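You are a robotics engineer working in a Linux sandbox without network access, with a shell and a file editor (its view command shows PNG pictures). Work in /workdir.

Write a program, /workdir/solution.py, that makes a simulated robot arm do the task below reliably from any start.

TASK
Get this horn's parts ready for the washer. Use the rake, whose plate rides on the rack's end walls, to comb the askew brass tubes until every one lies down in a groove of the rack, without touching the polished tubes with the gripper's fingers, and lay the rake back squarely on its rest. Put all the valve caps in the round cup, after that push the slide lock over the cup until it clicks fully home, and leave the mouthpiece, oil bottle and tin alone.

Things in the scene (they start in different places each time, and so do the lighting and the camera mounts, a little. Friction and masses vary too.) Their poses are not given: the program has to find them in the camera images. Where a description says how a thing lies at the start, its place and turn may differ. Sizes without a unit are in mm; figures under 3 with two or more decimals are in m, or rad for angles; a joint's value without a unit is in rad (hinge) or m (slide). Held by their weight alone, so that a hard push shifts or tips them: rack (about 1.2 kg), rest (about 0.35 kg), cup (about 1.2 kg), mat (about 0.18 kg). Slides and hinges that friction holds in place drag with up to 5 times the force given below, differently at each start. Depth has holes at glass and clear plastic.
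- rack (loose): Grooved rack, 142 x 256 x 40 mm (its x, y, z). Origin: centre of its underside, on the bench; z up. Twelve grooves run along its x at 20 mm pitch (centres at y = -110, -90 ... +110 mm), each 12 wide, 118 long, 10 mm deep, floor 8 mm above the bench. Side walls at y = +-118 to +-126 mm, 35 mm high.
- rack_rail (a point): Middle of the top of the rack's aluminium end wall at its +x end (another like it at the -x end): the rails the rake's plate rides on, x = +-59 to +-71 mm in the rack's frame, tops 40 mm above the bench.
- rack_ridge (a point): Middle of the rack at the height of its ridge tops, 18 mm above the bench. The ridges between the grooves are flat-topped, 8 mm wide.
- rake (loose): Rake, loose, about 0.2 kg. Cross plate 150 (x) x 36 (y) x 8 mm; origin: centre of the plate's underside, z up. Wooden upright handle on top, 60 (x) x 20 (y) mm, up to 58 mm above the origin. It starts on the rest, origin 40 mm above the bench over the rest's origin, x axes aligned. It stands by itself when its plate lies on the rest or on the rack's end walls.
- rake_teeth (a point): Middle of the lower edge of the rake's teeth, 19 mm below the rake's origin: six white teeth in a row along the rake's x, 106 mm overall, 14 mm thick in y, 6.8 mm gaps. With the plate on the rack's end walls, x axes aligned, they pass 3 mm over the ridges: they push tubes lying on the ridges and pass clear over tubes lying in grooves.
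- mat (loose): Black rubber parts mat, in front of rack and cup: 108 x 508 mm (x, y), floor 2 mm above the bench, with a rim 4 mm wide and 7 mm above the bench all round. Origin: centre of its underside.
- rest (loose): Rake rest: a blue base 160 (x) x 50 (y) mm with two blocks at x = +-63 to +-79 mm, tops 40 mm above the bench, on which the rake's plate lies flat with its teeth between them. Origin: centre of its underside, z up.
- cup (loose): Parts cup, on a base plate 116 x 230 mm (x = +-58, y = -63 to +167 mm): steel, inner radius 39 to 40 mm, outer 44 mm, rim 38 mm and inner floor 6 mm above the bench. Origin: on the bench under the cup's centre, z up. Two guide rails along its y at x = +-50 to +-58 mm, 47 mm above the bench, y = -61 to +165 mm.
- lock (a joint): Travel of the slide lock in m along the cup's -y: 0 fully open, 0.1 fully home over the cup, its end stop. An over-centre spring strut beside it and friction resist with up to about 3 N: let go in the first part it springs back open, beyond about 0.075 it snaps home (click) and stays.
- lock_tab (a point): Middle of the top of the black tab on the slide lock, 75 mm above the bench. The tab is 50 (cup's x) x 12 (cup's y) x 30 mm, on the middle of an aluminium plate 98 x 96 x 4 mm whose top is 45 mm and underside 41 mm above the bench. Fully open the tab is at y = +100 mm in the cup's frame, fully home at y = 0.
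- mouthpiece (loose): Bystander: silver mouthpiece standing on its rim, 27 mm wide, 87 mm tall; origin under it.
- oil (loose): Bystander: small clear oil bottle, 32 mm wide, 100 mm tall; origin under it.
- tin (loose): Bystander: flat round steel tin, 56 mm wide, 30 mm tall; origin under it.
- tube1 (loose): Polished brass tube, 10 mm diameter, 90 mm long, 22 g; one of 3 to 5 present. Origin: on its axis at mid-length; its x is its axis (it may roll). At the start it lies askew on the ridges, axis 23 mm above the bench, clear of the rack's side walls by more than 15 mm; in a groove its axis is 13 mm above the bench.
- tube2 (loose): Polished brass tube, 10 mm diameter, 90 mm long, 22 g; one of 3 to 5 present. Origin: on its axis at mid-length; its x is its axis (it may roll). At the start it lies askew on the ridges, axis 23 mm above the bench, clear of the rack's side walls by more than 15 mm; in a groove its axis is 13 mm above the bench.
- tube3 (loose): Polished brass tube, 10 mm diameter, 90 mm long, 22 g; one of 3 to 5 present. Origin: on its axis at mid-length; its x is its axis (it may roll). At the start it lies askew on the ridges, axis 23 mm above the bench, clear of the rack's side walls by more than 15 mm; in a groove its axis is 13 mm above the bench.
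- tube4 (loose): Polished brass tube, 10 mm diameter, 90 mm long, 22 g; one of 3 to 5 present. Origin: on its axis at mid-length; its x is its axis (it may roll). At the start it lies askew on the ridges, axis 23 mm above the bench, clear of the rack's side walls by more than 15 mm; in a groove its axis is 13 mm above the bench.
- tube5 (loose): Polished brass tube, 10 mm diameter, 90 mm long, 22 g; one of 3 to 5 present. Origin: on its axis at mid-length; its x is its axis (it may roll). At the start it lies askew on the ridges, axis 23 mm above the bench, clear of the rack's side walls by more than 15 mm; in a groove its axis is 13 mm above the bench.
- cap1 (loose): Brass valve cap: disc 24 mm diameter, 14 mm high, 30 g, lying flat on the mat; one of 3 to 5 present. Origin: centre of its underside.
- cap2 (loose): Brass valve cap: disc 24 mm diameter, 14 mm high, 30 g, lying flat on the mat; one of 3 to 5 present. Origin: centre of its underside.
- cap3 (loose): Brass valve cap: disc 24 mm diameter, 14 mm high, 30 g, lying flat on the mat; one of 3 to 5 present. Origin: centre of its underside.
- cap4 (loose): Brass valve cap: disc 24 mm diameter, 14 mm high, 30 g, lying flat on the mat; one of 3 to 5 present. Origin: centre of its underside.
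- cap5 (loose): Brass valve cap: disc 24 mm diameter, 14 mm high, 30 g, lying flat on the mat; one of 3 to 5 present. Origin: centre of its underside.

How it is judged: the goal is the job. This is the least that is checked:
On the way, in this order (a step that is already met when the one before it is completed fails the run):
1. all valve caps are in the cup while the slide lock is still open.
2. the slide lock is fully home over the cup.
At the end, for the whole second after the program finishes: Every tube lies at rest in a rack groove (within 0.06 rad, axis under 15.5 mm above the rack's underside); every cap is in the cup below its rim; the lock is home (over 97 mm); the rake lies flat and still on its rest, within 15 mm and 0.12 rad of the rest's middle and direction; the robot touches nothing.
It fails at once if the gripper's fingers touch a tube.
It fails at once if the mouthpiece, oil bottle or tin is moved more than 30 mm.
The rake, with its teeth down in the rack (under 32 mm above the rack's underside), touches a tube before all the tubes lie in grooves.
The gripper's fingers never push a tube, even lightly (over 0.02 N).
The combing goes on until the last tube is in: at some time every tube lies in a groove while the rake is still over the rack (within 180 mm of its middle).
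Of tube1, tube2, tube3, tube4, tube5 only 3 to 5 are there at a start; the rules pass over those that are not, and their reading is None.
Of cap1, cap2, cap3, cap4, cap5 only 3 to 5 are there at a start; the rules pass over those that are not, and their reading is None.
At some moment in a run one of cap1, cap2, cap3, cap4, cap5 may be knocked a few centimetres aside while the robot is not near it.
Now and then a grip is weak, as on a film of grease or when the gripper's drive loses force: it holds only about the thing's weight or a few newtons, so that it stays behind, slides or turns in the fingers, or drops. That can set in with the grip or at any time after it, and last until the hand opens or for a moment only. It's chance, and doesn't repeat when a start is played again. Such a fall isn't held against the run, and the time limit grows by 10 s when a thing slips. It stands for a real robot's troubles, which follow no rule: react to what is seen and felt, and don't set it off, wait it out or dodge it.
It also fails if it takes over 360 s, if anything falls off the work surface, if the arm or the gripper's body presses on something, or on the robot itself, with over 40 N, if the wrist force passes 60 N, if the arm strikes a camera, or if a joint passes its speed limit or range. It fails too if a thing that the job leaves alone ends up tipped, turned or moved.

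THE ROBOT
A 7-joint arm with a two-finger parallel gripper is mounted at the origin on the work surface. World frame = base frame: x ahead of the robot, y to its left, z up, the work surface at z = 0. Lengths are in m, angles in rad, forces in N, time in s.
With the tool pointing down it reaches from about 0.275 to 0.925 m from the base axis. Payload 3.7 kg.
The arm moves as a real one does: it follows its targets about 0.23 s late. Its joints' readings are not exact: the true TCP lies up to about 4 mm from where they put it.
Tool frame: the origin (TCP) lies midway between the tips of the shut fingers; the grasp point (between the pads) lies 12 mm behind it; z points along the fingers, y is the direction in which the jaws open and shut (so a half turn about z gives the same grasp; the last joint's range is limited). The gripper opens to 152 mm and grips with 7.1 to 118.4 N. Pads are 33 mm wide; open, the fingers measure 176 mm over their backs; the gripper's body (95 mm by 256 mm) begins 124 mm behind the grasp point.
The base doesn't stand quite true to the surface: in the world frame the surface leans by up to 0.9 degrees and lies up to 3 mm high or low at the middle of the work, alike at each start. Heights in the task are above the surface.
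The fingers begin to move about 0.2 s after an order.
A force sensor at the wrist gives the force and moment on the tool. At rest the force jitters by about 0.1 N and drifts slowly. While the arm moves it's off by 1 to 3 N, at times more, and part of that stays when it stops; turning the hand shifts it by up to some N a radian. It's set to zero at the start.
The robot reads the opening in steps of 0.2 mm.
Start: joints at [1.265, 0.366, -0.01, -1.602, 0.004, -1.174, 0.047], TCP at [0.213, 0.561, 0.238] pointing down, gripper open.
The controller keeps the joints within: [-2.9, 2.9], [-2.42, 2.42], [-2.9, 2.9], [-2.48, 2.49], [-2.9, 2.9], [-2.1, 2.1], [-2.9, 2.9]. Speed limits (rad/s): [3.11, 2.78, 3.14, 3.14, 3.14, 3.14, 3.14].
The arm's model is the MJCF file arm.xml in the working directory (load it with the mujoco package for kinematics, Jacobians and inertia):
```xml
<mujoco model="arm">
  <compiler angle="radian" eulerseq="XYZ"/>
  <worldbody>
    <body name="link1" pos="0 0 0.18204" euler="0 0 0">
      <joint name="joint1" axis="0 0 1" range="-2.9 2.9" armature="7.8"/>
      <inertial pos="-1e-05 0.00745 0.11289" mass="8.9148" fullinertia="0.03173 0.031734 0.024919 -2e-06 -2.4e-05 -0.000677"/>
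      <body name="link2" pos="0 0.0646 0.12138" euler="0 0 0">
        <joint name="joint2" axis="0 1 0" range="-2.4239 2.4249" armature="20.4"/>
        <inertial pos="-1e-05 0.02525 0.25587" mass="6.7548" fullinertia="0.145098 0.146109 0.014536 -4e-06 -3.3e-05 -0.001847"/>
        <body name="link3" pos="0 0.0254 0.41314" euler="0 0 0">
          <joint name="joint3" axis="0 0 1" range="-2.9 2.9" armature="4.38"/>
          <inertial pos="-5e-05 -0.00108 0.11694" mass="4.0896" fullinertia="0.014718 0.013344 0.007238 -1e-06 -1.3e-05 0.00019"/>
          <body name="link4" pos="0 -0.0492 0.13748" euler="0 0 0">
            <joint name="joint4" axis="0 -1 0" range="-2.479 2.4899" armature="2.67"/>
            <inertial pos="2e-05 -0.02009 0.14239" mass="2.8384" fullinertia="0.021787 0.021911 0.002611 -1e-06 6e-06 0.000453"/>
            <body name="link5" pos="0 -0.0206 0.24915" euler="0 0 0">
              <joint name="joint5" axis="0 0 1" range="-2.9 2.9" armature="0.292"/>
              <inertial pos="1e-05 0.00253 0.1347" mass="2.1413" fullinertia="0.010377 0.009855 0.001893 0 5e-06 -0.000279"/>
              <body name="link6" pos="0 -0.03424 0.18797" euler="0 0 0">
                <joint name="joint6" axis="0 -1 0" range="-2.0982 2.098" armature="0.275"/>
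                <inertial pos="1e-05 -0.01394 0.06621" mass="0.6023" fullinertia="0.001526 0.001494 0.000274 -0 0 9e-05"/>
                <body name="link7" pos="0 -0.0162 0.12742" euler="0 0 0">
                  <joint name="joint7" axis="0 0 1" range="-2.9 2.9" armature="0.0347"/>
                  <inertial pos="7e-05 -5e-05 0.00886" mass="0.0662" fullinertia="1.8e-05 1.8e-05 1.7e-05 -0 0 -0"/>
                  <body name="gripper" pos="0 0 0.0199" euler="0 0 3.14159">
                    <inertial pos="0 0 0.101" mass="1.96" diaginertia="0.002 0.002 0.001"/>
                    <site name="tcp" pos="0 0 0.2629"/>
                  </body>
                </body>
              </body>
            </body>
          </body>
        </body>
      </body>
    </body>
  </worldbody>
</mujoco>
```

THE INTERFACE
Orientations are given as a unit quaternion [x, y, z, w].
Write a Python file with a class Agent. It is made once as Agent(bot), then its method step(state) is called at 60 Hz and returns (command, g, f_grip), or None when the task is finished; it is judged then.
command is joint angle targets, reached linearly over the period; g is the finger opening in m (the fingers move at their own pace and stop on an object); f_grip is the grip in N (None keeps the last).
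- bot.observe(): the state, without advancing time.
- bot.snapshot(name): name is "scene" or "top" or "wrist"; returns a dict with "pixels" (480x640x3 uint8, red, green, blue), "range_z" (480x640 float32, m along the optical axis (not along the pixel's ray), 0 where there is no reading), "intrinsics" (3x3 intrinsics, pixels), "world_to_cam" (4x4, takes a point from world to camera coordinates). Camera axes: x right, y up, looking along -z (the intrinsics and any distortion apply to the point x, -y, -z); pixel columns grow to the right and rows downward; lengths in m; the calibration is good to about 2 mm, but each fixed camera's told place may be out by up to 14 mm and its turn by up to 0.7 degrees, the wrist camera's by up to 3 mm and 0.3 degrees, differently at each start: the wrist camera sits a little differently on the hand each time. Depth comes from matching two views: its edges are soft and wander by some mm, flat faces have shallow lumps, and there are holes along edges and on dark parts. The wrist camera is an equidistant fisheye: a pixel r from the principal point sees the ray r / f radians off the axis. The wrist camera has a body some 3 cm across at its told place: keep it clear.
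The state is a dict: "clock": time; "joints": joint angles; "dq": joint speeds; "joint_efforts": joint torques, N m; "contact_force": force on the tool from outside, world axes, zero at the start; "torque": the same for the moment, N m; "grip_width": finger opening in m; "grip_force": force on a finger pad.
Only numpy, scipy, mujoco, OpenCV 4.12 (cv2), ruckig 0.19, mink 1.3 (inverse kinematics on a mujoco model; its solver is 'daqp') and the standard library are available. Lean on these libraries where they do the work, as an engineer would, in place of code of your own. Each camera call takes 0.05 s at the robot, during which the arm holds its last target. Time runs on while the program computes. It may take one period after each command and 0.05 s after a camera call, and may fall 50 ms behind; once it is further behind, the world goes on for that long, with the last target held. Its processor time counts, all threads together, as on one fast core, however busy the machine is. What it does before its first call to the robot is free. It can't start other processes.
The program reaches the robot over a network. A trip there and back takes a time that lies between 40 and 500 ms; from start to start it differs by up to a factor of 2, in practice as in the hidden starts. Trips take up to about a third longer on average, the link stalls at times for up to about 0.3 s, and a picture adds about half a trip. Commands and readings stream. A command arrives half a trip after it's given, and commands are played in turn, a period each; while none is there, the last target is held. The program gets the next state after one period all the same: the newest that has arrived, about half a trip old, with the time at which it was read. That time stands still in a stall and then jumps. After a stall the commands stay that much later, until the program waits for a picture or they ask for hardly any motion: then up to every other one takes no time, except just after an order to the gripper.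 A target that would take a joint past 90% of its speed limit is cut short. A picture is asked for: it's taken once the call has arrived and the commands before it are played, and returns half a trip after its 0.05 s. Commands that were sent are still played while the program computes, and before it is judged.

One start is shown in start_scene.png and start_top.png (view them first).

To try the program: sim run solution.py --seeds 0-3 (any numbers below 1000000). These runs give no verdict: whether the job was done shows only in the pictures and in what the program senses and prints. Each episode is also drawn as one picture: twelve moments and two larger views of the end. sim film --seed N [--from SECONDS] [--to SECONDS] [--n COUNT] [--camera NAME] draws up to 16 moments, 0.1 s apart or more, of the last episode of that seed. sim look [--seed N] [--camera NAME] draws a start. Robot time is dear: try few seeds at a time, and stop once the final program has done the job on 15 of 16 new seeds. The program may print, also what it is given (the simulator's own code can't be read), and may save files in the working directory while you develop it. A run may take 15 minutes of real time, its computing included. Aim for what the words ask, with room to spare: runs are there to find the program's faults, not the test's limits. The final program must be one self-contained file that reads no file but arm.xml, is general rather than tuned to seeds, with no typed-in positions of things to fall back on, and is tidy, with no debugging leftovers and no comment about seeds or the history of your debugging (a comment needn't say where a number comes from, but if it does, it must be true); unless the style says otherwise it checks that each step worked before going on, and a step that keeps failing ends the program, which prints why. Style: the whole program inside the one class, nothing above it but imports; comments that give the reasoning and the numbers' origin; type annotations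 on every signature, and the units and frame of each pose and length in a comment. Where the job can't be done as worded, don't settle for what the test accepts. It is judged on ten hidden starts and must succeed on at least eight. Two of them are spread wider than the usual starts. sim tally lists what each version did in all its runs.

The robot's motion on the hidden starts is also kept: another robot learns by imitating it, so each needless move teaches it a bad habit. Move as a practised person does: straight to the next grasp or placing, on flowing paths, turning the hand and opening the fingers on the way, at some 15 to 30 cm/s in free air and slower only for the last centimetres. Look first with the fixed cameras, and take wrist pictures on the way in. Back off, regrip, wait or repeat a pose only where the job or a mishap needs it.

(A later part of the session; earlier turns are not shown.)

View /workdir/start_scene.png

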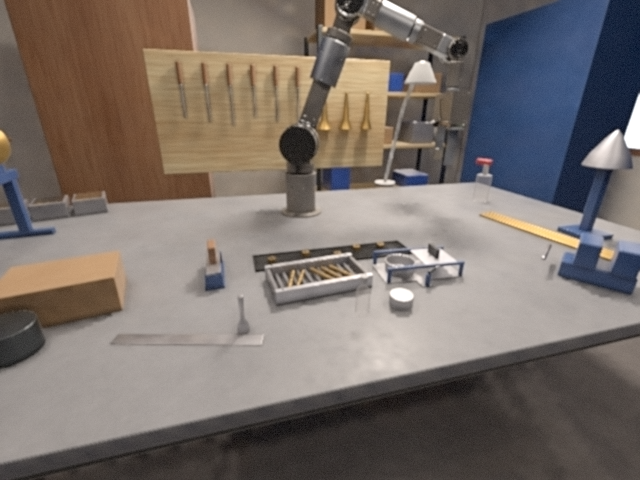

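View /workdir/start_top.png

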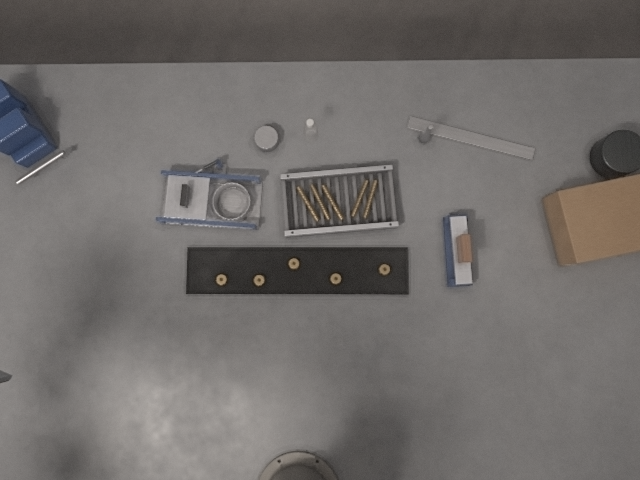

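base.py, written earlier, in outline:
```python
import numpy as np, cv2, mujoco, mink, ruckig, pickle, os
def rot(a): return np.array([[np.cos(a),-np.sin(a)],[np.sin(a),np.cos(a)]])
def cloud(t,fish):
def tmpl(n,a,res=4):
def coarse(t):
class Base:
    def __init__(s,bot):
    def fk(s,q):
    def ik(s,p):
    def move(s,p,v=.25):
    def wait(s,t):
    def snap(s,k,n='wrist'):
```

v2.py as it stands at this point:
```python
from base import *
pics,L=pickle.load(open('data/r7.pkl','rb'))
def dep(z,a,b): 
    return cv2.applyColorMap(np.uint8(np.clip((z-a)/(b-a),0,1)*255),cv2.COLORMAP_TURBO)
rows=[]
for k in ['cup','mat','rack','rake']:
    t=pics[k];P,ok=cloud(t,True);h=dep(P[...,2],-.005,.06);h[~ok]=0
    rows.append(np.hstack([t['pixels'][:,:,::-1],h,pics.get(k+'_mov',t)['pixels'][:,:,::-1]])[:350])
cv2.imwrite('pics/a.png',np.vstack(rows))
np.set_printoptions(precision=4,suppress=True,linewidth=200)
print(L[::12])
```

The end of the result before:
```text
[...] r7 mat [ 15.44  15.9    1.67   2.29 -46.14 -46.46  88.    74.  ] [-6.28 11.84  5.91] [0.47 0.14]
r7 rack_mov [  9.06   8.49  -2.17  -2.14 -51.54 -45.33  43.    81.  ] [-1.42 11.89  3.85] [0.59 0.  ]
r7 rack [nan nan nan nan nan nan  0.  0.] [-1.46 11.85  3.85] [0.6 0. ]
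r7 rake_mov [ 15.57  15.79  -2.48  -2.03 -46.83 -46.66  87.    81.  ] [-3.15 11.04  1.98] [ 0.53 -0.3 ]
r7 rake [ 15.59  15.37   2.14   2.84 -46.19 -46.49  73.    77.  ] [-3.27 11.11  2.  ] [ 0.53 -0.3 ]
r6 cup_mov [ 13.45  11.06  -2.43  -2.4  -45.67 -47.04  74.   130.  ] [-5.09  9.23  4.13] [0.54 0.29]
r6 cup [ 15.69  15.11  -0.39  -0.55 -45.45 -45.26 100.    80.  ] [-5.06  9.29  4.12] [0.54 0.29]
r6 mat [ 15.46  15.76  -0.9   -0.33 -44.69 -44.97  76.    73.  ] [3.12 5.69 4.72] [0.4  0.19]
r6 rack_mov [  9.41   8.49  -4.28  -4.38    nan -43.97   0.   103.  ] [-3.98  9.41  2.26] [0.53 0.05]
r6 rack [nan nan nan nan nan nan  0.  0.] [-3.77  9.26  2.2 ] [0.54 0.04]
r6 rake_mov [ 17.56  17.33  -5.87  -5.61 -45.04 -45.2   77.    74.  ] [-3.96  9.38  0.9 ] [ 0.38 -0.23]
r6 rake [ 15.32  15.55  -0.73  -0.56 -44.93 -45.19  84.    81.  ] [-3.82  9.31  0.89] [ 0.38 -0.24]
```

```bash
cd /workdir; cat > solution.py <<'E'
from typing import Any, Callable, Generator, NamedTuple, Optional

import cv2
import mink
import mujoco
import numpy as np
import ruckig
from scipy.optimize import least_squares, linear_sum_assignment
from scipy.special import expit


class Agent:
    """Combs the tubes into the rack, puts the caps in the cup and shuts the lock."""

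    Motion = Generator[None, None, Any]

    class Failure(Exception):
        """A step that cannot be completed."""

    class Mishap(Exception):
        """A move cut short."""

    class View(NamedTuple):
        points: np.ndarray
        height: np.ndarray
        brass: np.ndarray
        eye: np.ndarray
        bench: np.ndarray

    PERIOD = 1 / 60
    FREE, NEAR, COMB = 0.27, 0.06, 0.05
    RACK = ((0, 0, 71, 126, 14, 0), (0, 122, 59, 4, 35, 0), (0, -122, 59, 4, 35, 0),
            (65, 0, 6, 127, 40, 0), (-65, 0, 6, 127, 40, 0))
    RAKE = ((0, 0, 75, 18, 48, 0), (0, 0, 30, 10, 98, 0))
    CUP = ((0, 0, 41.7, 0, 38, 0), (54, 52, 4, 113, 46, 0), (-54, 52, 4, 113, 46, 0),
           (0, 100, 50, 48, 46, 1), (0, 100, 25, 6, 75, 1))
    HOLD = 0.054
    CARRY = 0.105

    def __init__(self, bot: Any) -> None:
        self.bot = bot
        model = mujoco.MjModel.from_xml_path("arm.xml")
        self.target = mink.Configuration(model)
        self.measured = mink.Configuration(model)
        self.tool_task = mink.FrameTask("tcp", "site", 1.0, 0.5)
        self.elbow_task = mink.PostureTask(model, np.array([0, 0, 3e-3, 0, 0, 0, 0]))
        self.elbow_task.set_target(np.zeros(7))
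        self.limits = [mink.ConfigurationLimit(model)]
        self.pose = np.zeros(4)
        self.opening, self.squeeze = 0.152, 15.0
        self.state: dict = {}
        self.rays: dict = {}
        self.eye_shift = np.zeros(3)
        self.script = self._job()

    def step(self, state: dict) -> Optional[tuple]:
        self.state = state
        try:
            next(self.script)
        except StopIteration:
            return None
        except (self.Failure, self.Mishap) as why:
            print(f"Stopped: {why}")
            return None
        return self.target.q.copy(), self.opening, self.squeeze

    # ---- job
    def _job(self) -> Motion:
        self.target.update(self.state["joints"])
        self.pose = self._tool_pose()
        top = self._look("top")
        self._calibrate()
        self.rack, self.rest, self.cup = (self._search(top, s) for s in (self.RACK, self.RAKE, self.CUP))
        self.caps = self._find_caps(top)
        print(self.rack, self.rest, self.cup, self.caps)
        self.opening = 0.06
        yield from self._move((self._at(self.rest, -0.01, 0, 0.135), self.FREE, 0))
        view = self._look()
        rest = self._locate(view, self.RAKE, self.rest)[0]
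        shift = rest - self.rest
        shift[3] = 0
        self.rest, self.rack, self.cup = rest, self.rack + shift, self.cup + shift
        self.caps = [c + shift[:3] for c in self.caps]
        yield from self._move((self._at(rest, 0, 0, self.HOLD + 0.02), 0.15, 0.01), (self._at(rest, 0, 0, self.HOLD), self.NEAR, 0))
        yield from self._grip(0.0, 18)
        yield from self._move((self._at(rest, 0, 0, self.CARRY + 0.005), 0.15, 0.02), (self._at(self.rack, -0.02, -0.165, 0.11), self.FREE, 0))
        view = self._look()
        self.rack = self._locate(view, self.RACK, self.rack)[0]
        up = self._raised(view)
        print("raised", len(up), up.min(0), up.max(0))
        y0 = max(up[:, 1].min() - 0.017, (up[:, 1].min() - 0.118) / 2)
        def on(y: float, z: float) -> np.ndarray:
            p = self._at(self.rack, 0, y, 0)
            p[2] = view.bench @ [p[0], p[1], 1] + z
            return p
        yield from self._move((on(y0, self.HOLD + 0.035), 0.15, 0.005), (on(y0, self.HOLD - 0.001), self.NEAR, 0.0),
                              (on(0.085, self.HOLD - 0.001), self.COMB, 0))
        yield from self._move((on(0.082, 0.11), 0.15, 0.02), (self._at(self.rack, -0.02, -0.165, 0.11), self.FREE, 0))
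        view = self._look()
        up = self._raised(view)
        print("raised", len(up))
        yield from self._move((self._at(rest, 0, 0, self.HOLD + 0.03), self.FREE, 0.01), (self._at(rest, 0, 0, self.HOLD), self.NEAR, 0))
        yield from self._grip(0.045, 18)
        self._look()
        legs = [(self._at(rest, 0, 0, 0.115), 0.2, 0.012)]
        n = len(self.caps)
        for i, cap in enumerate(sorted(self.caps, key=lambda c: c[1])):
            yield from self._move(*legs, (np.r_[cap[:2], cap[2] + 0.065, self.cup[3]], self.FREE, 0))
            view = self._look()
            cap = min(self._find_caps(view), key=lambda c: np.linalg.norm(c - cap))
            p = np.r_[cap, self.cup[3]]
            yield from self._move((self._at(p, 0, 0, 0.01), 0.15, 0.008), (self._at(p, 0, 0, -0.008), self.NEAR, 0))
            yield from self._grip(0, 15)
            legs = [(self._at(p, 0, 0, 0.06), 0.2, 0.035)]
            if i == 0:
                yield from self._move(*legs, (self._at(self.cup, -0.02, 0, 0.085), self.FREE, 0))
                self.cup = self._locate(self._look(), self.CUP, self.cup)[0]
                legs = []
            a = 2 * np.pi * i / n
            x, y = 0.0225 * np.cos(a), 0.0225 * np.sin(a)
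            yield from self._move(*legs, (self._at(self.cup, x, y, 0.07), self.FREE, 0.008), (self._at(self.cup, x, y, 0.041), 0.08, 0))
            yield from self._grip(0.034, 15)
            legs = [(self._at(self.cup, x, y, 0.08), 0.2, 0.025)]
            self.opening = 0.045
        self.opening = 0
        yield from self._move((self._at(self.cup, x, y, 0.1), 0.2, 0.03), (self._at(self.cup, 0, 0.13, 0.1), self.FREE, 0))
        self.cup, travel = self._locate(self._look(), self.CUP, self.cup)
        print(self.cup, travel)
        yield from self._move((self._at(self.cup, 0, 0.13, 0.056), 0.15, 0.005), (self._at(self.cup, 0, 0.019, 0.056), 0.06, 0),
                              (self._at(self.cup, -0.01, 0.03, 0.12), 0.2, 0))
        print(self._locate(self._look(), self.CUP, self.cup, 0.1))

    # ---- motion
    def _tool_pose(self) -> np.ndarray:
        self.measured.update(self.state["joints"])
        m = self.measured.get_transform_frame_to_world("tcp", "site").as_matrix()
        return np.r_[m[:3, 3], np.arctan2(m[1, 0], m[0, 0])]

    def _aim(self, pose: np.ndarray) -> None:
        c, s = np.cos(pose[3]), np.sin(pose[3])
        turn = mink.SO3.from_matrix(np.array([[c, s, 0], [s, -c, 0], [0, 0, -1.0]]))
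        self.tool_task.set_target(mink.SE3.from_rotation_and_translation(turn, pose[:3]))
        for _ in range(2):
            self.target.integrate_inplace(mink.solve_ik(
                self.target, [self.tool_task, self.elbow_task], 1.0, "daqp", 1e-6, limits=self.limits), 1.0)
        self.pose = pose.copy()

    def _profile(self, length: float, speed: float) -> np.ndarray:
        ask, plan = ruckig.InputParameter(1), ruckig.Trajectory(1)
        ask.target_position, ask.max_velocity = [length], [speed]
        ask.max_acceleration, ask.max_jerk = [0.8], [6.0]
        ruckig.Ruckig(1).calculate(ask, plan)
        times = np.minimum(np.arange(1, plan.duration / self.PERIOD + 1) * self.PERIOD, plan.duration)
        return np.array([plan.at_time(t)[0][0] for t in times]) / length

    def _move(self, *legs: tuple, watch: Optional[Callable[[], None]] = None) -> Motion:
        parts, here, tick = [], self.pose, 0
        for goal, speed, blend in legs:
            delta, here = goal - here, goal
            length = max(np.linalg.norm(delta[:3]), 0.2 * abs(delta[3]), 1e-5)
            share = self._profile(length, speed)
            parts.append((tick, share, delta))
            tick += int(np.argmax((1 - share) * length <= blend + 1e-7)) + 1
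        ticks = np.arange(max(first + len(share) for first, share, _ in parts))
        path = self.pose + sum(np.outer(np.interp(ticks, first + np.arange(len(share)), share, left=0), delta)
                               for first, share, delta in parts)
        for pose in path:
            self._aim(pose)
            yield

    def _grip(self, opening: float, squeeze: float) -> Motion:
        self.opening, self.squeeze = opening, squeeze
        for _ in range(120):
            yield
            if (self.state["grip_force"] > 0.7 * squeeze if opening == 0 else self.state["grip_width"] > opening - 0.003):
                return

    # ---- geometry
    @staticmethod
    def _at(frame: np.ndarray, x: float, y: float, z: float) -> np.ndarray:
        c, s = np.cos(frame[3]), np.sin(frame[3])
        return frame + np.array([c * x - s * y, s * x + c * y, z, 0])

    @staticmethod
    def _within(frame: np.ndarray, points: np.ndarray) -> tuple:
        c, s = float(np.cos(frame[3])), float(np.sin(frame[3]))
        dx, dy = points[..., 0] - float(frame[0]), points[..., 1] - float(frame[1])
        return c * dx + s * dy, c * dy - s * dx

    @staticmethod
    def _outside(part: tuple, x: np.ndarray, y: np.ndarray, travel: float = 0.0) -> np.ndarray:
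        cx, cy, hx, hy, _, slides = part
        x, y = x * 1000 - cx, (y + slides * travel) * 1000 - cy
        if hy == 0:
            return abs(np.hypot(x, y) - hx) - 2.5
        return np.maximum(abs(x) - hx, abs(y) - hy)

    # ---- vision
    def _look(self, camera: str = "wrist") -> View:
        shot = self.bot.snapshot(camera)
        return self._view(shot, camera)

    def _view(self, shot: dict, camera: str) -> View:
        if camera not in self.rays:
            k = shot["intrinsics"]
            v, u = np.mgrid[:480, :640]
            a, b = (u - k[0, 2]) / k[0, 0], (v - k[1, 2]) / k[1, 1]
            if camera == "wrist":
                r = np.hypot(a, b) + 1e-9
                a, b = a * np.tan(r) / r, b * np.tan(r) / r
            self.rays[camera] = np.stack([a, -b, -np.ones_like(a)], -1).astype(np.float32)
        rows = 335 if camera == "wrist" else 480
        to_world = np.linalg.inv(shot["world_to_cam"])
        eye = to_world[:3, 3] + (to_world[:3, :3] @ self.eye_shift if camera == "wrist" else 0)
        depth = shot["range_z"][:rows].ravel()
        seen = np.flatnonzero(depth > 0)
        rays = self.rays[camera].reshape(-1, 3).take(seen, 0)
        points = (rays * depth[seen, None]) @ to_world[:3, :3].T.astype(np.float32) + eye.astype(np.float32)
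        hue, saturation, value = cv2.cvtColor(shot["pixels"], cv2.COLOR_RGB2HSV).reshape(-1, 3).take(seen, 0).T
        brass = (hue >= 13) & (hue <= 30) & (saturation > 65) & (value > 50)
        low, light = points[::23], value[::23]
        light, low = light[abs(low[:, 2]) < 0.04], low[abs(low[:, 2]) < 0.04]
        low = low[light > 0.7 * np.median(light)].astype(float)
        basis, bench = np.c_[low[:, :2], np.ones(len(low))], np.array([0, 0, np.median(low[:, 2])])
        for band in (0.015, 0.006, 0.003, 0.002, 0.002):
            near = abs(basis @ bench - low[:, 2]) < band
            bench = np.linalg.lstsq(basis[near], low[near, 2], rcond=None)[0]
        height = points @ np.float32([-bench[0], -bench[1], 1]) - np.float32(bench[2])
        return self.View(points, height, brass, eye, bench)

    def _calibrate(self) -> None:
        shot = self.bot.snapshot("wrist")
        self.measured.update(self.state["joints"])
        tool = self.measured.get_transform_frame_to_world("tcp", "site").as_matrix()
        points = (self._view(shot, "wrist").points - tool[:3, 3]) @ tool[:3, :3] * 1000
        x, y, z = points[(points[:, 2] < 0) & (points[:, 2] > -60) & (abs(points[:, 0]) < 30)].T
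        errors = []
        for side in (1, -1):
            out = side * y - self.state["grip_width"] * 500
            face = np.median(out[(abs(out) < 6) & (abs(x) < 9) & (abs(z + 25) < 13)])
            edge = np.median(x[(abs(out - face - 5.5) < 2.5) & (abs(z + 30) < 15) & (x > 8)])
            ledge = np.median(z[(abs(out - face - 1.5) < 0.7) & (abs(x - edge + 14) < 9) & (abs(z + 45) < 8)])
            errors.append([edge - 16.5, side * face, ledge + 44.5])
        error = np.clip(np.nan_to_num(np.mean(errors, 0)), -5, 5) / 1000
        self.eye_shift = -shot["world_to_cam"][:3, :3] @ tool[:3, :3] @ error

    def _search(self, view: View, shape: tuple, near: Optional[np.ndarray] = None, travel: float = 0.0) -> np.ndarray:
        cell = 0.004
        reach = int(max(np.hypot(abs(p[0]) + p[2], abs(p[1]) + p[3]) for p in shape) / 1000 / cell) + 4
        if near is None:
            corner, size, yaws = np.array([0.05, -0.8]), (250, 400), np.arange(-1.2, 1.21, 0.06)
        else:
            corner, size = near[:2] - (reach + 13) * cell, (2 * reach + 27,) * 2
            yaws = near[3] + np.arange(-0.12, 0.121, 0.04)
        ceiling = shape[-1][4] + 12
        keep = view.height < (ceiling / 1000 if near is not None else 1)
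        total = self._raster(view.points[keep], corner, size, cell, np.clip(view.height[keep] * 1000, 0, 120))
        count = self._raster(view.points[keep], corner, size, cell)
        relief = cv2.GaussianBlur(total / np.maximum(count, 1), (0, 0), 1.0) / (cv2.GaussianBlur(np.float32(count > 0), (0, 0), 1.0) + 0.02)
        axis = np.arange(-2 * reach, 2 * reach + 1, dtype=np.float32) * cell / 2
        grid = np.stack(np.meshgrid(axis, axis, indexing="ij"), -1)
        best = (-1.0,)
        for yaw in yaws:
            x, y = self._within(np.array([0, 0, 0, yaw]), grid)
            model = np.zeros_like(x)
            for part in shape:
                model[self._outside(part, x, y, travel) <= 0] = part[4]
            model = cv2.GaussianBlur(model, (0, 0), 2.5)[::2, ::2]
            _, score, _, (j, i) = cv2.minMaxLoc(cv2.matchTemplate(relief, model, cv2.TM_CCOEFF_NORMED))
            best = max(best, (score, i, j, yaw))
        self.score = best[0]
        xy = corner + (np.array(best[1:3]) + reach) * cell
        return np.r_[xy, view.bench @ [*xy, 1], best[3]]

    @staticmethod
    def _raster(points: np.ndarray, corner: np.ndarray, size: tuple, cell: float, weights: Optional[np.ndarray] = None) -> np.ndarray:
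        i, j = (np.rint((points[:, k] - float(corner[k])) / cell).astype(np.int32) for k in (0, 1))
        inside = (i >= 0) & (j >= 0) & (i < size[0]) & (j < size[1])
        sums = np.bincount((i * size[1] + j)[inside], None if weights is None else weights[inside], size[0] * size[1])
        return sums.reshape(size).astype(np.float32)

    def _locate(self, view: View, shape: tuple, near: np.ndarray, travel: float = 0.0) -> tuple:
        pose = self._search(view, shape, near, travel)
        x, y = self._within(pose, view.points)
        close = np.flatnonzero((abs(x) < 0.12) & (abs(y) < 0.2))[::2]
        points, height = view.points[close, :2], view.height[close]
        eye_height = view.eye[2] - view.bench @ [*view.eye[:2], 1]
        levels = []
        for level in sorted({p[4] for p in shape if p[4] > 30}):
            parts, top = [p for p in shape if p[4] == level], level / 1000
            clear = height < top + 0.003
            cross = view.eye[:2] + (points[clear] - view.eye[:2]) * ((eye_height - top) / (eye_height - height[clear]))[:, None]
            gap = np.min([self._outside(p, *self._within(pose, cross), travel) for p in parts], 0)
            edge = abs(gap) < 9
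            levels.append((parts, cross[edge], height[clear][edge] > top - 0.0035))

        def misfit(v: np.ndarray, soft: float) -> np.ndarray:
            frame = np.array([v[0], v[1], 0, v[2]])
            out = [[v[3] - travel]]
            for parts, cross, solid in levels:
                x, y = self._within(frame, cross)
                out.append(expit(-np.min([self._outside(p, x, y, v[3]) for p in parts], 0) / soft) - solid)
            return np.concatenate(out)

        v = np.r_[pose[[0, 1, 3]], travel]
        for soft in (2.5, 1.2):
            fit = least_squares(misfit, v, x_scale=[1e-3, 1e-3, 1e-2, 1e-3], args=(soft,), ftol=1e-3, max_nfev=8)
            v = fit.x
        self.rms = np.sqrt(np.mean(fit.fun ** 2))
        return np.r_[v[:2], view.bench @ [*v[:2], 1], v[2]], v[3]

    def _raised(self, view: View) -> np.ndarray:
        pick = view.brass & (view.height > 0.0215) & (view.height < 0.042)
        x, y = self._within(self.rack, view.points[pick])
        return np.c_[x, y][(abs(x) < 0.059) & (abs(y) < 0.118)]

    def _find_caps(self, view: View) -> list:
        pick = view.brass & (view.height > 0.004) & (view.height < 0.07)
        points, height = view.points[pick], view.height[pick]
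        x, y = self._within(self.rack, points)
        keep = ((abs(x) > 0.065) | (abs(y) > 0.122)) & (np.hypot(*self._within(self.cup, points)) > 0.042)
        points, height = points[keep], height[keep]
        cell, size, corner = 0.003, (200, 330), self.rack[:2] - [0.4, 0.45]
        filled = np.float32(self._raster(points, corner, size, cell) > 0)
        radius = np.hypot(*np.mgrid[-8:9, -8:9]) * cell
        disc, ring = radius < 0.012, abs(radius - 0.02) < 0.003
        score = cv2.filter2D(filled, -1, np.float32(disc / disc.sum() - ring / ring.sum()))
        caps = []
        while score.max() > 0.55:
            i, j = np.unravel_index(score.argmax(), size)
            cv2.circle(score, (int(j), int(i)), 6, 0, -1)
            xy = corner + np.array([i, j]) * cell
            for _ in range(2):
                own = np.linalg.norm(points[:, :2] - xy, axis=1) < 0.014
                top = np.percentile(height[own], 70)
                xy = points[own & (height > top - 0.004), :2].mean(0)
            caps.append(np.r_[xy, view.bench @ [*xy, 1] + top])
        return caps
E
cat > devtail.py <<'E'


import pickle, os, time
np.set_printoptions(precision=4, suppress=True, linewidth=200)
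_A = Agent
class _Bot:
    def __init__(s, b, a): s.b, s.a = b, a
    def observe(s): return s.b.observe()
    def snapshot(s, n):
        t = s.b.snapshot(n); s.a.shots.append((n, t, dict(s.a.state), s.a.pose.copy())); return t
class Agent(_A):
    def __init__(s, bot):
        s.shots = []; s.log = []
        super().__init__(_Bot(bot, s))
    def step(s, st):
        try: r = super().step(st)
        except Exception:
            import traceback; print(traceback.format_exc()); r = None
        s.log.append(np.r_[st['clock'], s.pose, s._tool_pose(), st['contact_force'], st['torque'], s.opening, st['grip_width'], st['grip_force']])
        if r is None:
            k = f'{int(time.time()*1000)%100000000}'
            pickle.dump((s.shots, np.array(s.log), {n: getattr(s, n, None) for n in ('rack', 'cup', 'rest', 'eye_shift')}), open(f'data/{k}.pkl', 'wb')); print('saved', k)
        return r
E
cat > off.py <<'E'
import pickle,time,numpy as np
np.set_printoptions(precision=4, suppress=True, linewidth=200)
from solution import Agent
for k in range(6):
    d=pickle.load(open(f'data/s{k}.pkl','rb'))
    class B:
        def snapshot(s,n): return d[n]
    a=Agent(B());a.state=d['st'];t=time.time();top=a._look('top');a._calibrate();r=[]
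    for s in (a.RACK,a.RAKE,a.CUP): r.append(a._search(top,s));print(r[-1],a.score,end=' ')
    a.rack,a.rest,a.cup=r
    print(time.time()-t,a.eye_shift,'\n',np.array(a._find_caps(top)).ravel())
    if k<2:
        pics,L=pickle.load(open(f'data/r{7-k}.pkl','rb'))
        for n in ['cup_mov','cup','mat','rack_mov','rack','rake_mov','rake']:
            t=time.time();v=a._view(pics[n],'wrist');print(n,time.time()-t,np.array(a._find_caps(v)).ravel())
            for nm,s,p in zip(['rack','rake','cup'],(a.RACK,a.RAKE,a.CUP),r):
                if np.linalg.norm(p[:2]-pics[n]['p'][:2])<.33:
                    t=time.time();print('   ',nm,*a._locate(v,s,p),round(a.score,2),round(a.rms,2),round(time.time()-t,3))
E
OMP_NUM_THREADS=1 python off.py
```

```text
[ 0.614   0.      0.0072 -0.12  ] 0.94859379529953 [ 0.534  -0.3     0.0048 -0.06  ] 0.9721857905387878 [ 0.626   0.248   0.0095 -0.12  ] 0.8907876014709473 0.2881810665130615 [-0.0021  0.0013 -0.0016] 
 [0.4413 0.0194 0.0237 0.4479 0.1889 0.0265 0.4439 0.2787 0.0282]
cup_mov 0.009466171264648438 []
    rack [ 0.6072  0.0017  0.0003 -0.1174] 1.2650257254074458e-17 0.86 0.25 0.028
    cup [ 0.6148  0.2418  0.0033 -0.0878] 0.0018731714770727078 0.82 0.26 0.043
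cup 0.008807897567749023 []
    rack [ 0.6073  0.0019  0.0003 -0.1163] -7.499893418214769e-18 0.85 0.25 0.029
    cup [ 0.6148  0.2419  0.0033 -0.0885] 0.0021252346475075555 0.81 0.26 0.038
mat 0.009019613265991211 [0.4335 0.0188 0.0174]
    rack [ 0.6061 -0.0007  0.001  -0.1239] -9.454942060220176e-17 0.91 0.26 0.034
    cup [ 0.6135  0.2389  0.004  -0.0985] 0.002678622995477456 0.88 0.23 0.06
rack_mov 0.006949901580810547 []
    rack [ 0.6083 -0.0019  0.0018 -0.126 ] 1.1459200319123167e-17 0.89 0.28 0.03
    rake [ 0.5301 -0.2946 -0.0016 -0.0467] 1.5892647251785473e-17 0.81 0.12 0.019
    cup [ 0.6171  0.25    0.0048 -0.0897] 0.014925334596430225 0.85 0.32 0.035
rack 0.007897377014160156 []
    rack [ 0.6086 -0.0022  0.0018 -0.1255] -3.430726218726872e-17 0.88 0.27 0.03
    rake [ 0.5296 -0.2945 -0.0015 -0.0422] -1.7904180514463224e-17 0.81 0.13 0.02
    cup [ 0.6171  0.2478  0.0047 -0.094 ] 0.01357601026164049 0.84 0.32 0.043
rake_mov 0.008076190948486328 []
    rack [ 0.6089 -0.0072  0.0028 -0.1283] -2.7960597983173247e-16 0.93 0.27 0.028
    rake [ 0.5302 -0.3023 -0.0002 -0.0312] -1.3587767534756876e-17 0.97 0.21 0.022
rake 0.006843090057373047 []
    rack [ 0.609  -0.0074  0.0027 -0.1255] -2.678505907018767e-16 0.93 0.27 0.026
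    rake [ 0.5308 -0.3027 -0.0002 -0.0335] -5.442940452744615e-17 0.98 0.21 0.022
[ 0.558   0.044  -0.0005  0.12  ] 0.9441698789596558 [ 0.386  -0.236  -0.0042 -0.12  ] 0.9825453162193298 [0.554  0.292  0.0039 0.    ] 0.890902042388916 0.2804751396179199 [ 0.0007  0.0011 -0.0006] 
 [0.4247 0.0438 0.0169 0.4208 0.1165 0.0163 0.4259 0.2368 0.0177]
cup_mov 0.008615255355834961 []
    rack [0.5664 0.0276 0.0001 0.102 ] -1.431340586946142e-17 0.89 0.25 0.027
    cup [ 0.5637  0.2671  0.0025 -0.0304] 0.001006628695038278 0.86 0.25 0.041
cup 0.007826089859008789 []
    rack [0.5665 0.0276 0.0002 0.1031] -1.0050210397712407e-17 0.89 0.24 0.03
    cup [ 0.5636  0.2673  0.0026 -0.0326] 0.0010736277126489908 0.86 0.25 0.041
mat 0.007794380187988281 [0.4384 0.2193 0.019  0.4338 0.0245 0.0169 0.433  0.0988 0.0179]
    rack [0.5656 0.0263 0.0006 0.0963] 5.2257005717408184e-18 0.89 0.24 0.037
    cup [ 0.5632  0.2651  0.003  -0.0406] 0.0012467843860519833 0.87 0.22 0.049
rack_mov 0.007390737533569336 []
    rack [0.5676 0.0251 0.0008 0.1   ] 7.641458948527591e-17 0.9 0.24 0.032
    rake [ 0.3953 -0.248  -0.0013 -0.154 ] -2.363450000610736e-17 0.36 0.07 0.019
    cup [ 0.5655  0.279   0.0031 -0.0372] 0.01525153775228033 0.86 0.31 0.035
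rack 0.008005619049072266 []
    rack [0.5676 0.025  0.0008 0.1002] 7.930302566776728e-17 0.89 0.25 0.031
    rake [ 0.3905 -0.2735 -0.0015 -0.0052] 6.581300078908383e-20 0.32 0.0 0.019
    cup [ 0.5656  0.2802  0.0031 -0.0358] 0.0167402301304067 0.86 0.31 0.035
rake_mov 0.007424116134643555 [0.4346 0.0172 0.0174 0.4357 0.0931 0.018  0.4398 0.2142 0.0185]
    rake [ 0.3959 -0.2547 -0.0005 -0.1435] -1.2239868885428955e-17 0.97 0.2 0.022
rake 0.007372379302978516 [0.4345 0.0177 0.0176 0.4398 0.2139 0.0185 0.4349 0.0937 0.0181]
    rake [ 0.3958 -0.2549 -0.0005 -0.1436] 3.4468731354622236e-17 0.98 0.21 0.023
[ 0.602   0.012  -0.0085 -0.12  ] 0.9271207451820374 [ 0.61   -0.264  -0.0109 -0.24  ] 0.9796611070632935 [ 0.594   0.272  -0.0062 -0.06  ] 0.9119333624839783 0.2610743045806885 [-0.0014 -0.0013  0.0012] 
 [ 0.4161  0.0394  0.0076  0.4142 -0.0778  0.007   0.4558  0.2002  0.0085  0.4505  0.095   0.0087  0.4664  0.3014  0.0099]
[ 0.622  -0.056   0.0078  0.    ] 0.7149787545204163 [ 0.486  -0.432   0.0088 -0.24  ] 0.965718686580658 [0.63   0.208  0.0077 0.06  ] 0.8948241472244263 0.2603626251220703 [-0.0015  0.     -0.0015] 
 [ 0.4876 -0.1207  0.0248  0.4748  0.0399  0.0259  0.4994 -0.0535  0.0226]
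[ 0.618  -0.1     0.0085 -0.12  ] 0.8311831951141357 [ 0.502 -0.348  0.006 -0.3  ] 0.9725629091262817 [0.626  0.168  0.0112 0.    ] 0.8725838661193848 0.2702517509460449 [-0.002   0.0017  0.001 ] 
 [ 0.4602  0.1257  0.027   0.4808  0.0084  0.0253  0.4897 -0.1804  0.0228]
[ 0.646  -0.044  -0.0067 -0.06  ] 0.7112730145454407 [ 0.434  -0.352  -0.0082 -0.3   ] 0.9662830829620361 [ 0.642   0.208  -0.0046  0.06  ] 0.8724066615104675 0.2717006206512451 [-0.0024 -0.0025  0.0013] 
 [ 0.4834 -0.06    0.0095  0.465  -0.1527  0.0083  0.4753  0.157   0.0094  0.4991  0.2404  0.0122]
```

```bash
cd /workdir; python - <<'E'
import re
s=open('solution.py').read()
s=s.replace("""            gap = np.min([self._outside(p, *self._within(pose, cross), travel)""","""            cross = np.where(height[clear, None] > top - 0.0035, points[clear], cross)
            gap = np.min([self._outside(p, *self._within(pose, cross), travel)""")
open('solution.py','w').write(s)
E
OMP_NUM_THREADS=1 python off.py | grep -E '^    (rack|cup)' | sort -s -k1,1 | cut -c1-90
cat > v4.py <<'E'
from base import *
rows=[]
for k in (0,3,5):
    t=pickle.load(open(f'data/s{k}.pkl','rb'))['top'];P,ok=cloud(t,False)
    h=cv2.applyColorMap(np.uint8(np.clip((P[...,2]+.015)/.07,0,1)*255),cv2.COLORMAP_TURBO);h[~ok]=0
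    rows.append(cv2.resize(np.hstack([h[150:300,90:420],t['pixels'][150:300,90:420,::-1]]),None,fx=2.5,fy=2.5,interpolation=0))
cv2.imwrite('pics/a.png',np.vstack(rows))
E
python v4.py
```

View /workdir/pics/a.png

```text
    cup [ 0.6148  0.2418  0.0033 -0.0884] 0.0017051358904862511 0.82 0.26 0.04
    cup [ 0.6147  0.2419  0.0033 -0.0889] 0.001996683619200626 0.81 0.26 0.042
    cup [ 0.6134  0.2379  0.004  -0.0988] 0.0014418037022328098 0.88 0.23 0.064
    cup [ 0.6169  0.2467  0.0047 -0.089 ] 0.011122420492793949 0.85 0.32 0.044
    cup [ 0.6169  0.2452  0.0047 -0.0936] 0.010666151557651583 0.84 0.32 0.043
    cup [ 0.5637  0.2671  0.0025 -0.0308] 0.0008527639701150337 0.86 0.25 0.043
    cup [ 0.5636  0.2672  0.0026 -0.0329] 0.000901065096575965 0.86 0.25 0.041
    cup [ 0.5633  0.2653  0.003  -0.0395] 0.00108581162588931 0.87 0.23 0.05
    cup [ 0.5655  0.2791  0.0031 -0.0374] 0.014927323248525488 0.86 0.32 0.036
    cup [ 0.5656  0.2802  0.0031 -0.036 ] 0.016166650772180942 0.86 0.32 0.037
    rack [ 0.6071  0.0015  0.0003 -0.1178] -6.745043287893522e-17 0.86 0.25 0.029
    rack [ 0.6073  0.0018  0.0003 -0.1169] 5.265527785680179e-17 0.85 0.25 0.029
    rack [ 0.6062 -0.0007  0.001  -0.1241] -3.531422877647408e-17 0.91 0.25 0.036
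    rack [ 0.6083 -0.0019  0.0018 -0.1259] -5.166106896291976e-17 0.89 0.27 0.032
    rack [ 0.6086 -0.0022  0.0018 -0.1254] -2.244113747190884e-16 0.88 0.26 0.032
    rack [ 0.6089 -0.0069  0.0028 -0.1285] -5.667642789023837e-17 0.93 0.27 0.029
    rack [ 0.609  -0.0071  0.0027 -0.1254] 1.0534138679303569e-16 0.93 0.27 0.029
    rack [0.5663 0.0273 0.0001 0.1013] -3.005346565555861e-16 0.89 0.24 0.029
    rack [0.5664 0.0274 0.0002 0.1025] 1.4915235205394576e-16 0.89 0.23 0.03
    rack [0.5658 0.0261 0.0006 0.0964] -9.29610316659349e-19 0.89 0.23 0.038
    rack [0.5676 0.0251 0.0008 0.0999] 3.6197649043480027e-16 0.9 0.23 0.034
    rack [0.5676 0.025  0.0008 0.1001] -4.135970307229857e-17 0.89 0.24 0.032
```

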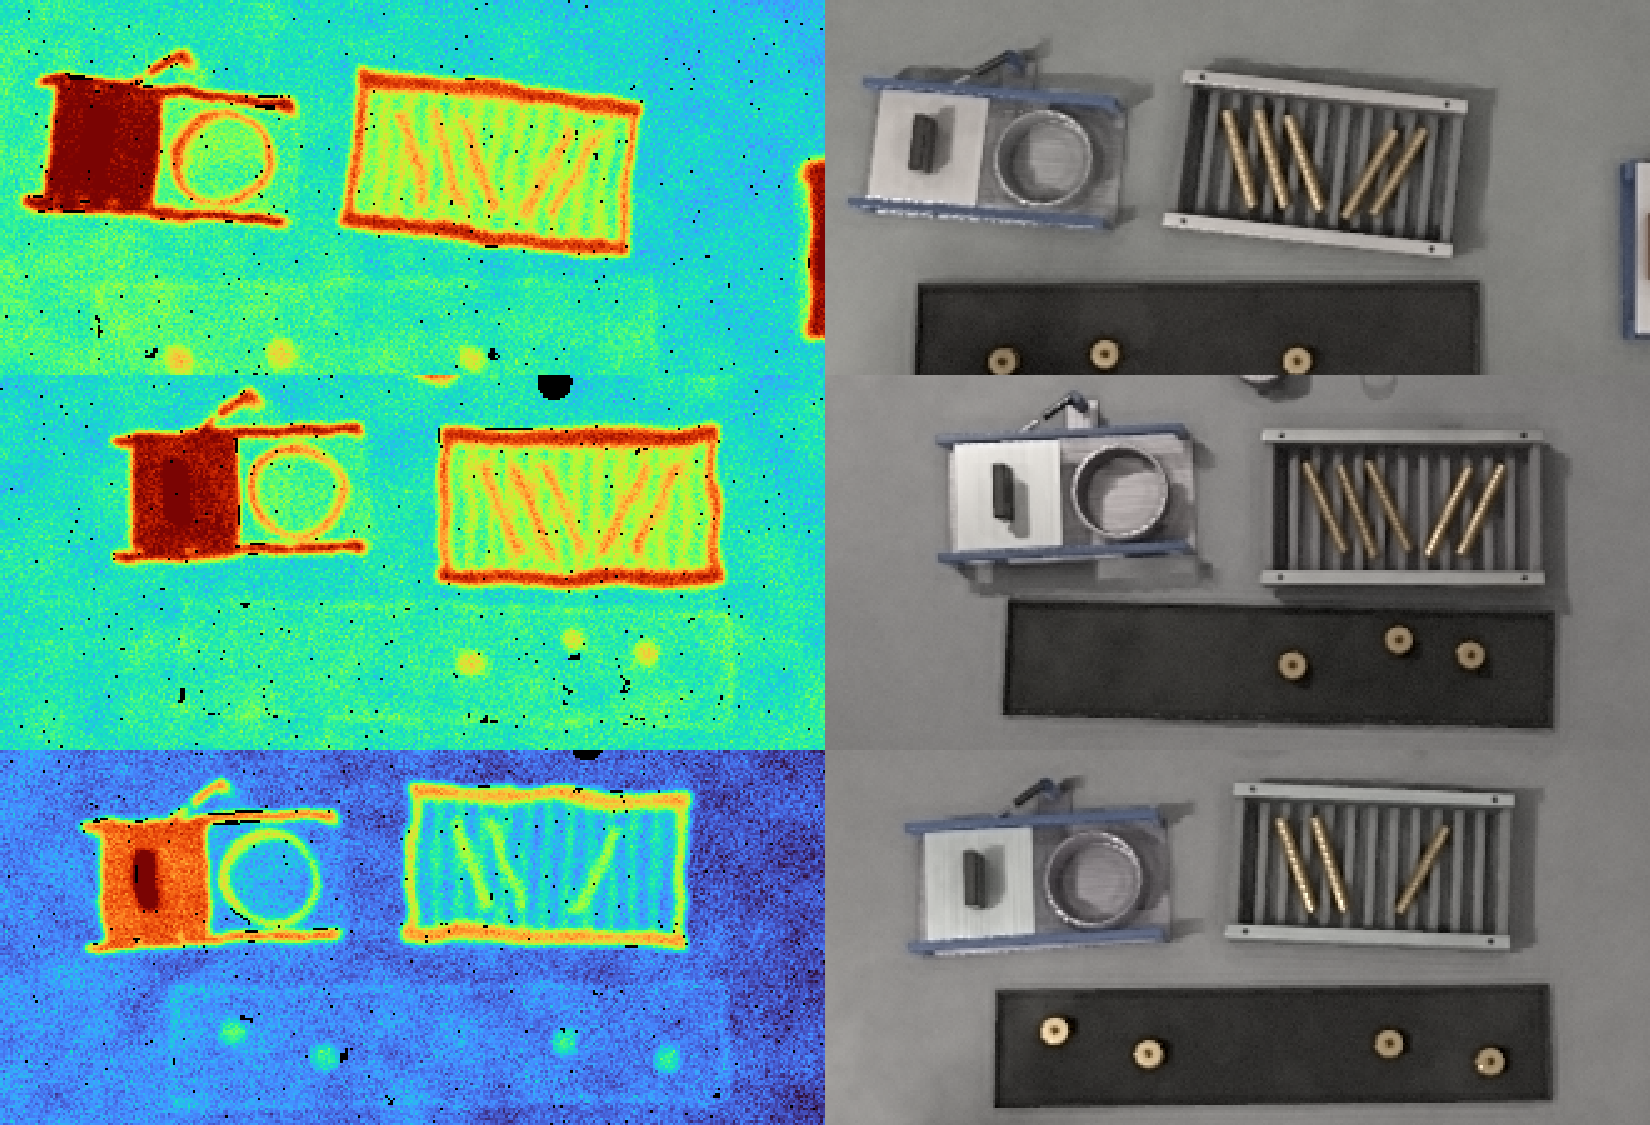

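```bash
cd /workdir; python - <<'E'
s=open('solution.py').read()
s=s.replace("""            _, score, _, (j, i) = cv2.minMaxLoc(cv2.matchTemplate(relief, model, cv2.TM_CCOEFF_NORMED))
            best = max(best, (score, i, j, yaw))""","""            miss, _, (j, i), _ = cv2.minMaxLoc(cv2.matchTemplate(relief, model, cv2.TM_SQDIFF, mask=cv2.dilate(np.float32(model > 1), None)))
            best = max(best, (1 - miss / (model ** 2).sum(), i, j, yaw))""")
open('solution.py','w').write(s)
E
OMP_NUM_THREADS=1 python off.py | cut -c1-230 | grep -vE '^(cup|mat|rack|rake)'; cat solution.py devtail.py > dev.py; sim run dev.py --seeds 0
```

```text
[ 0.614   0.      0.0072 -0.12  ] 0.93410695 [ 0.534  -0.3     0.0048 -0.06  ] 0.92987025 [ 0.626   0.248   0.0095 -0.12  ] 0.9497451 0.7955121994018555 [-0.0021  0.0013 -0.0016] 
 [0.4413 0.0194 0.0237 0.4479 0.1889 0.0265 0.4439 0.2787 0.0282]
    rack [ 0.6038 -0.0279 -0.0001 -0.1138] -5.62950366310069e-17 0.79 0.34 0.046
    cup [ 0.6148  0.2418  0.0033 -0.0884] 0.0017051358904862511 0.85 0.26 0.075
    rack [ 0.6039 -0.028  -0.     -0.1124] 6.859389180789314e-17 0.79 0.35 0.04
    cup [ 0.6147  0.2419  0.0033 -0.089 ] 0.0019999486041791916 0.82 0.25 0.045
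    rack [ 0.6062 -0.0007  0.001  -0.1242] 7.20849936121994e-17 0.84 0.25 0.039
    cup [ 0.6136  0.2388  0.004  -0.0976] 0.0021292822066436945 0.89 0.24 0.057
    rack [ 0.6083 -0.0019  0.0018 -0.1259] -5.166106896291976e-17 0.83 0.27 0.036
    rake [ 0.5302 -0.2955 -0.0016 -0.038 ] 6.094094550984878e-17 0.67 0.16 0.023
    cup [ 0.6158  0.2364  0.0046 -0.0898] 0.0009766777069806414 0.87 0.26 0.043
    rack [ 0.6086 -0.0022  0.0018 -0.1254] -2.244113747190884e-16 0.82 0.26 0.036
    rake [ 0.5298 -0.2952 -0.0015 -0.0377] 9.87020377242154e-17 0.69 0.14 0.022
    cup [ 0.616   0.2368  0.0046 -0.0936] 0.001330595416686004 0.86 0.26 0.041
    rack [ 0.6089 -0.0069  0.0028 -0.1285] -5.667642789023837e-17 0.86 0.27 0.033
    rake [ 0.5301 -0.3024 -0.0002 -0.0312] -7.310187290172693e-18 0.95 0.21 0.027
    rack [ 0.609  -0.0071  0.0027 -0.1254] 1.0534138679303569e-16 0.85 0.27 0.031
    rake [ 0.5307 -0.3027 -0.0002 -0.0335] -1.920490613274692e-17 0.96 0.21 0.026
[ 0.558   0.044  -0.0005  0.12  ] 0.93854684 [ 0.386  -0.236  -0.0042 -0.12  ] 0.9633348 [0.554  0.288  0.0039 0.    ] 0.962242 0.7668182849884033 [ 0.0007  0.0011 -0.0006] 
 [0.4247 0.0438 0.0169 0.4208 0.1165 0.0163 0.4259 0.2368 0.0177]
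    rack [0.5663 0.0275 0.0001 0.1016] -8.417668874525178e-17 0.84 0.24 0.037
    cup [ 0.5637  0.2671  0.0025 -0.0306] 0.0009009043044174473 0.92 0.25 0.049
    rack [0.5664 0.0274 0.0002 0.1025] 1.4915235205394576e-16 0.82 0.23 0.038
    cup [ 0.5636  0.2672  0.0026 -0.0325] 0.0008576052756887942 0.91 0.25 0.05
    rack [0.5658 0.026  0.0006 0.0968] 1.9057667982343278e-17 0.8 0.23 0.042
    cup [ 0.5633  0.2658  0.003  -0.0394] 0.0012046039886147591 0.89 0.24 0.053
    rack [0.5676 0.0251 0.0008 0.0999] 3.6197649043480027e-16 0.84 0.23 0.039
    rake [ 0.3943 -0.251  -0.0014 -0.1196] -3.936745008755745e-17 0.15 0.06 0.022
    cup [ 0.5649  0.2635  0.003  -0.0383] -0.0006296875378313342 0.87 0.24 0.047
    rack [0.5676 0.0249 0.0008 0.1005] -1.1921973532706384e-18 0.83 0.24 0.037
    rake [ 0.3905 -0.2735 -0.0015 -0.0052] 6.581300078908383e-20 0.08 0.0 0.023
    cup [ 0.5651  0.2636  0.0029 -0.0352] -0.0005224034146064513 0.87 0.24 0.045
    rake [ 0.3958 -0.2547 -0.0005 -0.1468] -7.502460242876368e-18 0.95 0.19 0.028
    rake [ 0.3957 -0.2549 -0.0005 -0.143 ] -1.2142927493395885e-16 0.95 0.21 0.028
[ 0.602   0.012  -0.0085 -0.12  ] 0.9458853 [ 0.61   -0.264  -0.0109 -0.24  ] 0.95384634 [ 0.594   0.272  -0.0062 -0.06  ] 0.95933 0.7672820091247559 [-0.0014 -0.0013  0.0012] 
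 [ 0.4161  0.0394  0.0076  0.4142 -0.0778  0.007   0.4558  0.2002  0.0085  0.4505  0.095   0.0087  0.4664  0.3014  0.0099]
[ 0.622  -0.056   0.0078  0.    ] 0.91360116 [ 0.486  -0.432   0.0088 -0.24  ] 0.91658604 [0.63   0.208  0.0077 0.06  ] 0.9655218 0.7923274040222168 [-0.0015  0.     -0.0015] 
 [ 0.4876 -0.1207  0.0248  0.4748  0.0399  0.0259  0.4994 -0.0535  0.0226]
[ 0.618  -0.1     0.0085 -0.12  ] 0.93789476 [ 0.502 -0.348  0.006 -0.3  ] 0.9276226 [0.626  0.164  0.0112 0.    ] 0.9533373 0.7760703563690186 [-0.002   0.0017  0.001 ] 
 [ 0.4602  0.1257  0.027   0.4808  0.0084  0.0253  0.4897 -0.1804  0.0228]
[ 0.646  -0.048  -0.0068 -0.06  ] 0.93431455 [ 0.434  -0.352  -0.0082 -0.3   ] 0.92043597 [ 0.642   0.208  -0.0046  0.06  ] 0.96022063 0.7728786468505859 [-0.0024 -0.0025  0.0013] 
 [ 0.4834 -0.06    0.0095  0.465  -0.1527  0.0083  0.4753  0.157   0.0094  0.4991  0.2404  0.0123]
seed 0: ran (45.13 s, 0.74 s of it while the program computed)
  peaks (forces smoothed over 0.04 s; joint_speed as a share of its limit): {'wrist_N': 40.06, 'joint_speed': 0.22}
  printed:
    [ 0.614   0.      0.0072 -0.12  ] [ 0.534  -0.3     0.0048 -0.06  ] [ 0.626   0.248   0.0095 -0.12  ] [array([0.4413, 0.0194, 0.0237]), array([0.4479, 0.1889, 0.0265]), array([0.4439, 0.2787, 0.0282])]
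    raised 3778 [-0.0467 -0.0933] [0.0435 0.0911]
    raised 33
    [ 0.6137  0.2437  0.0025 -0.089 ] 0.001249302585415852
    (array([ 0.6151,  0.236 ,  0.003 , -0.1046]), np.float64(0.09187325426857466))
    saved 15380460
seed 0 drawn, picture: /workdir/pics/film_9_0.png
1 run
```

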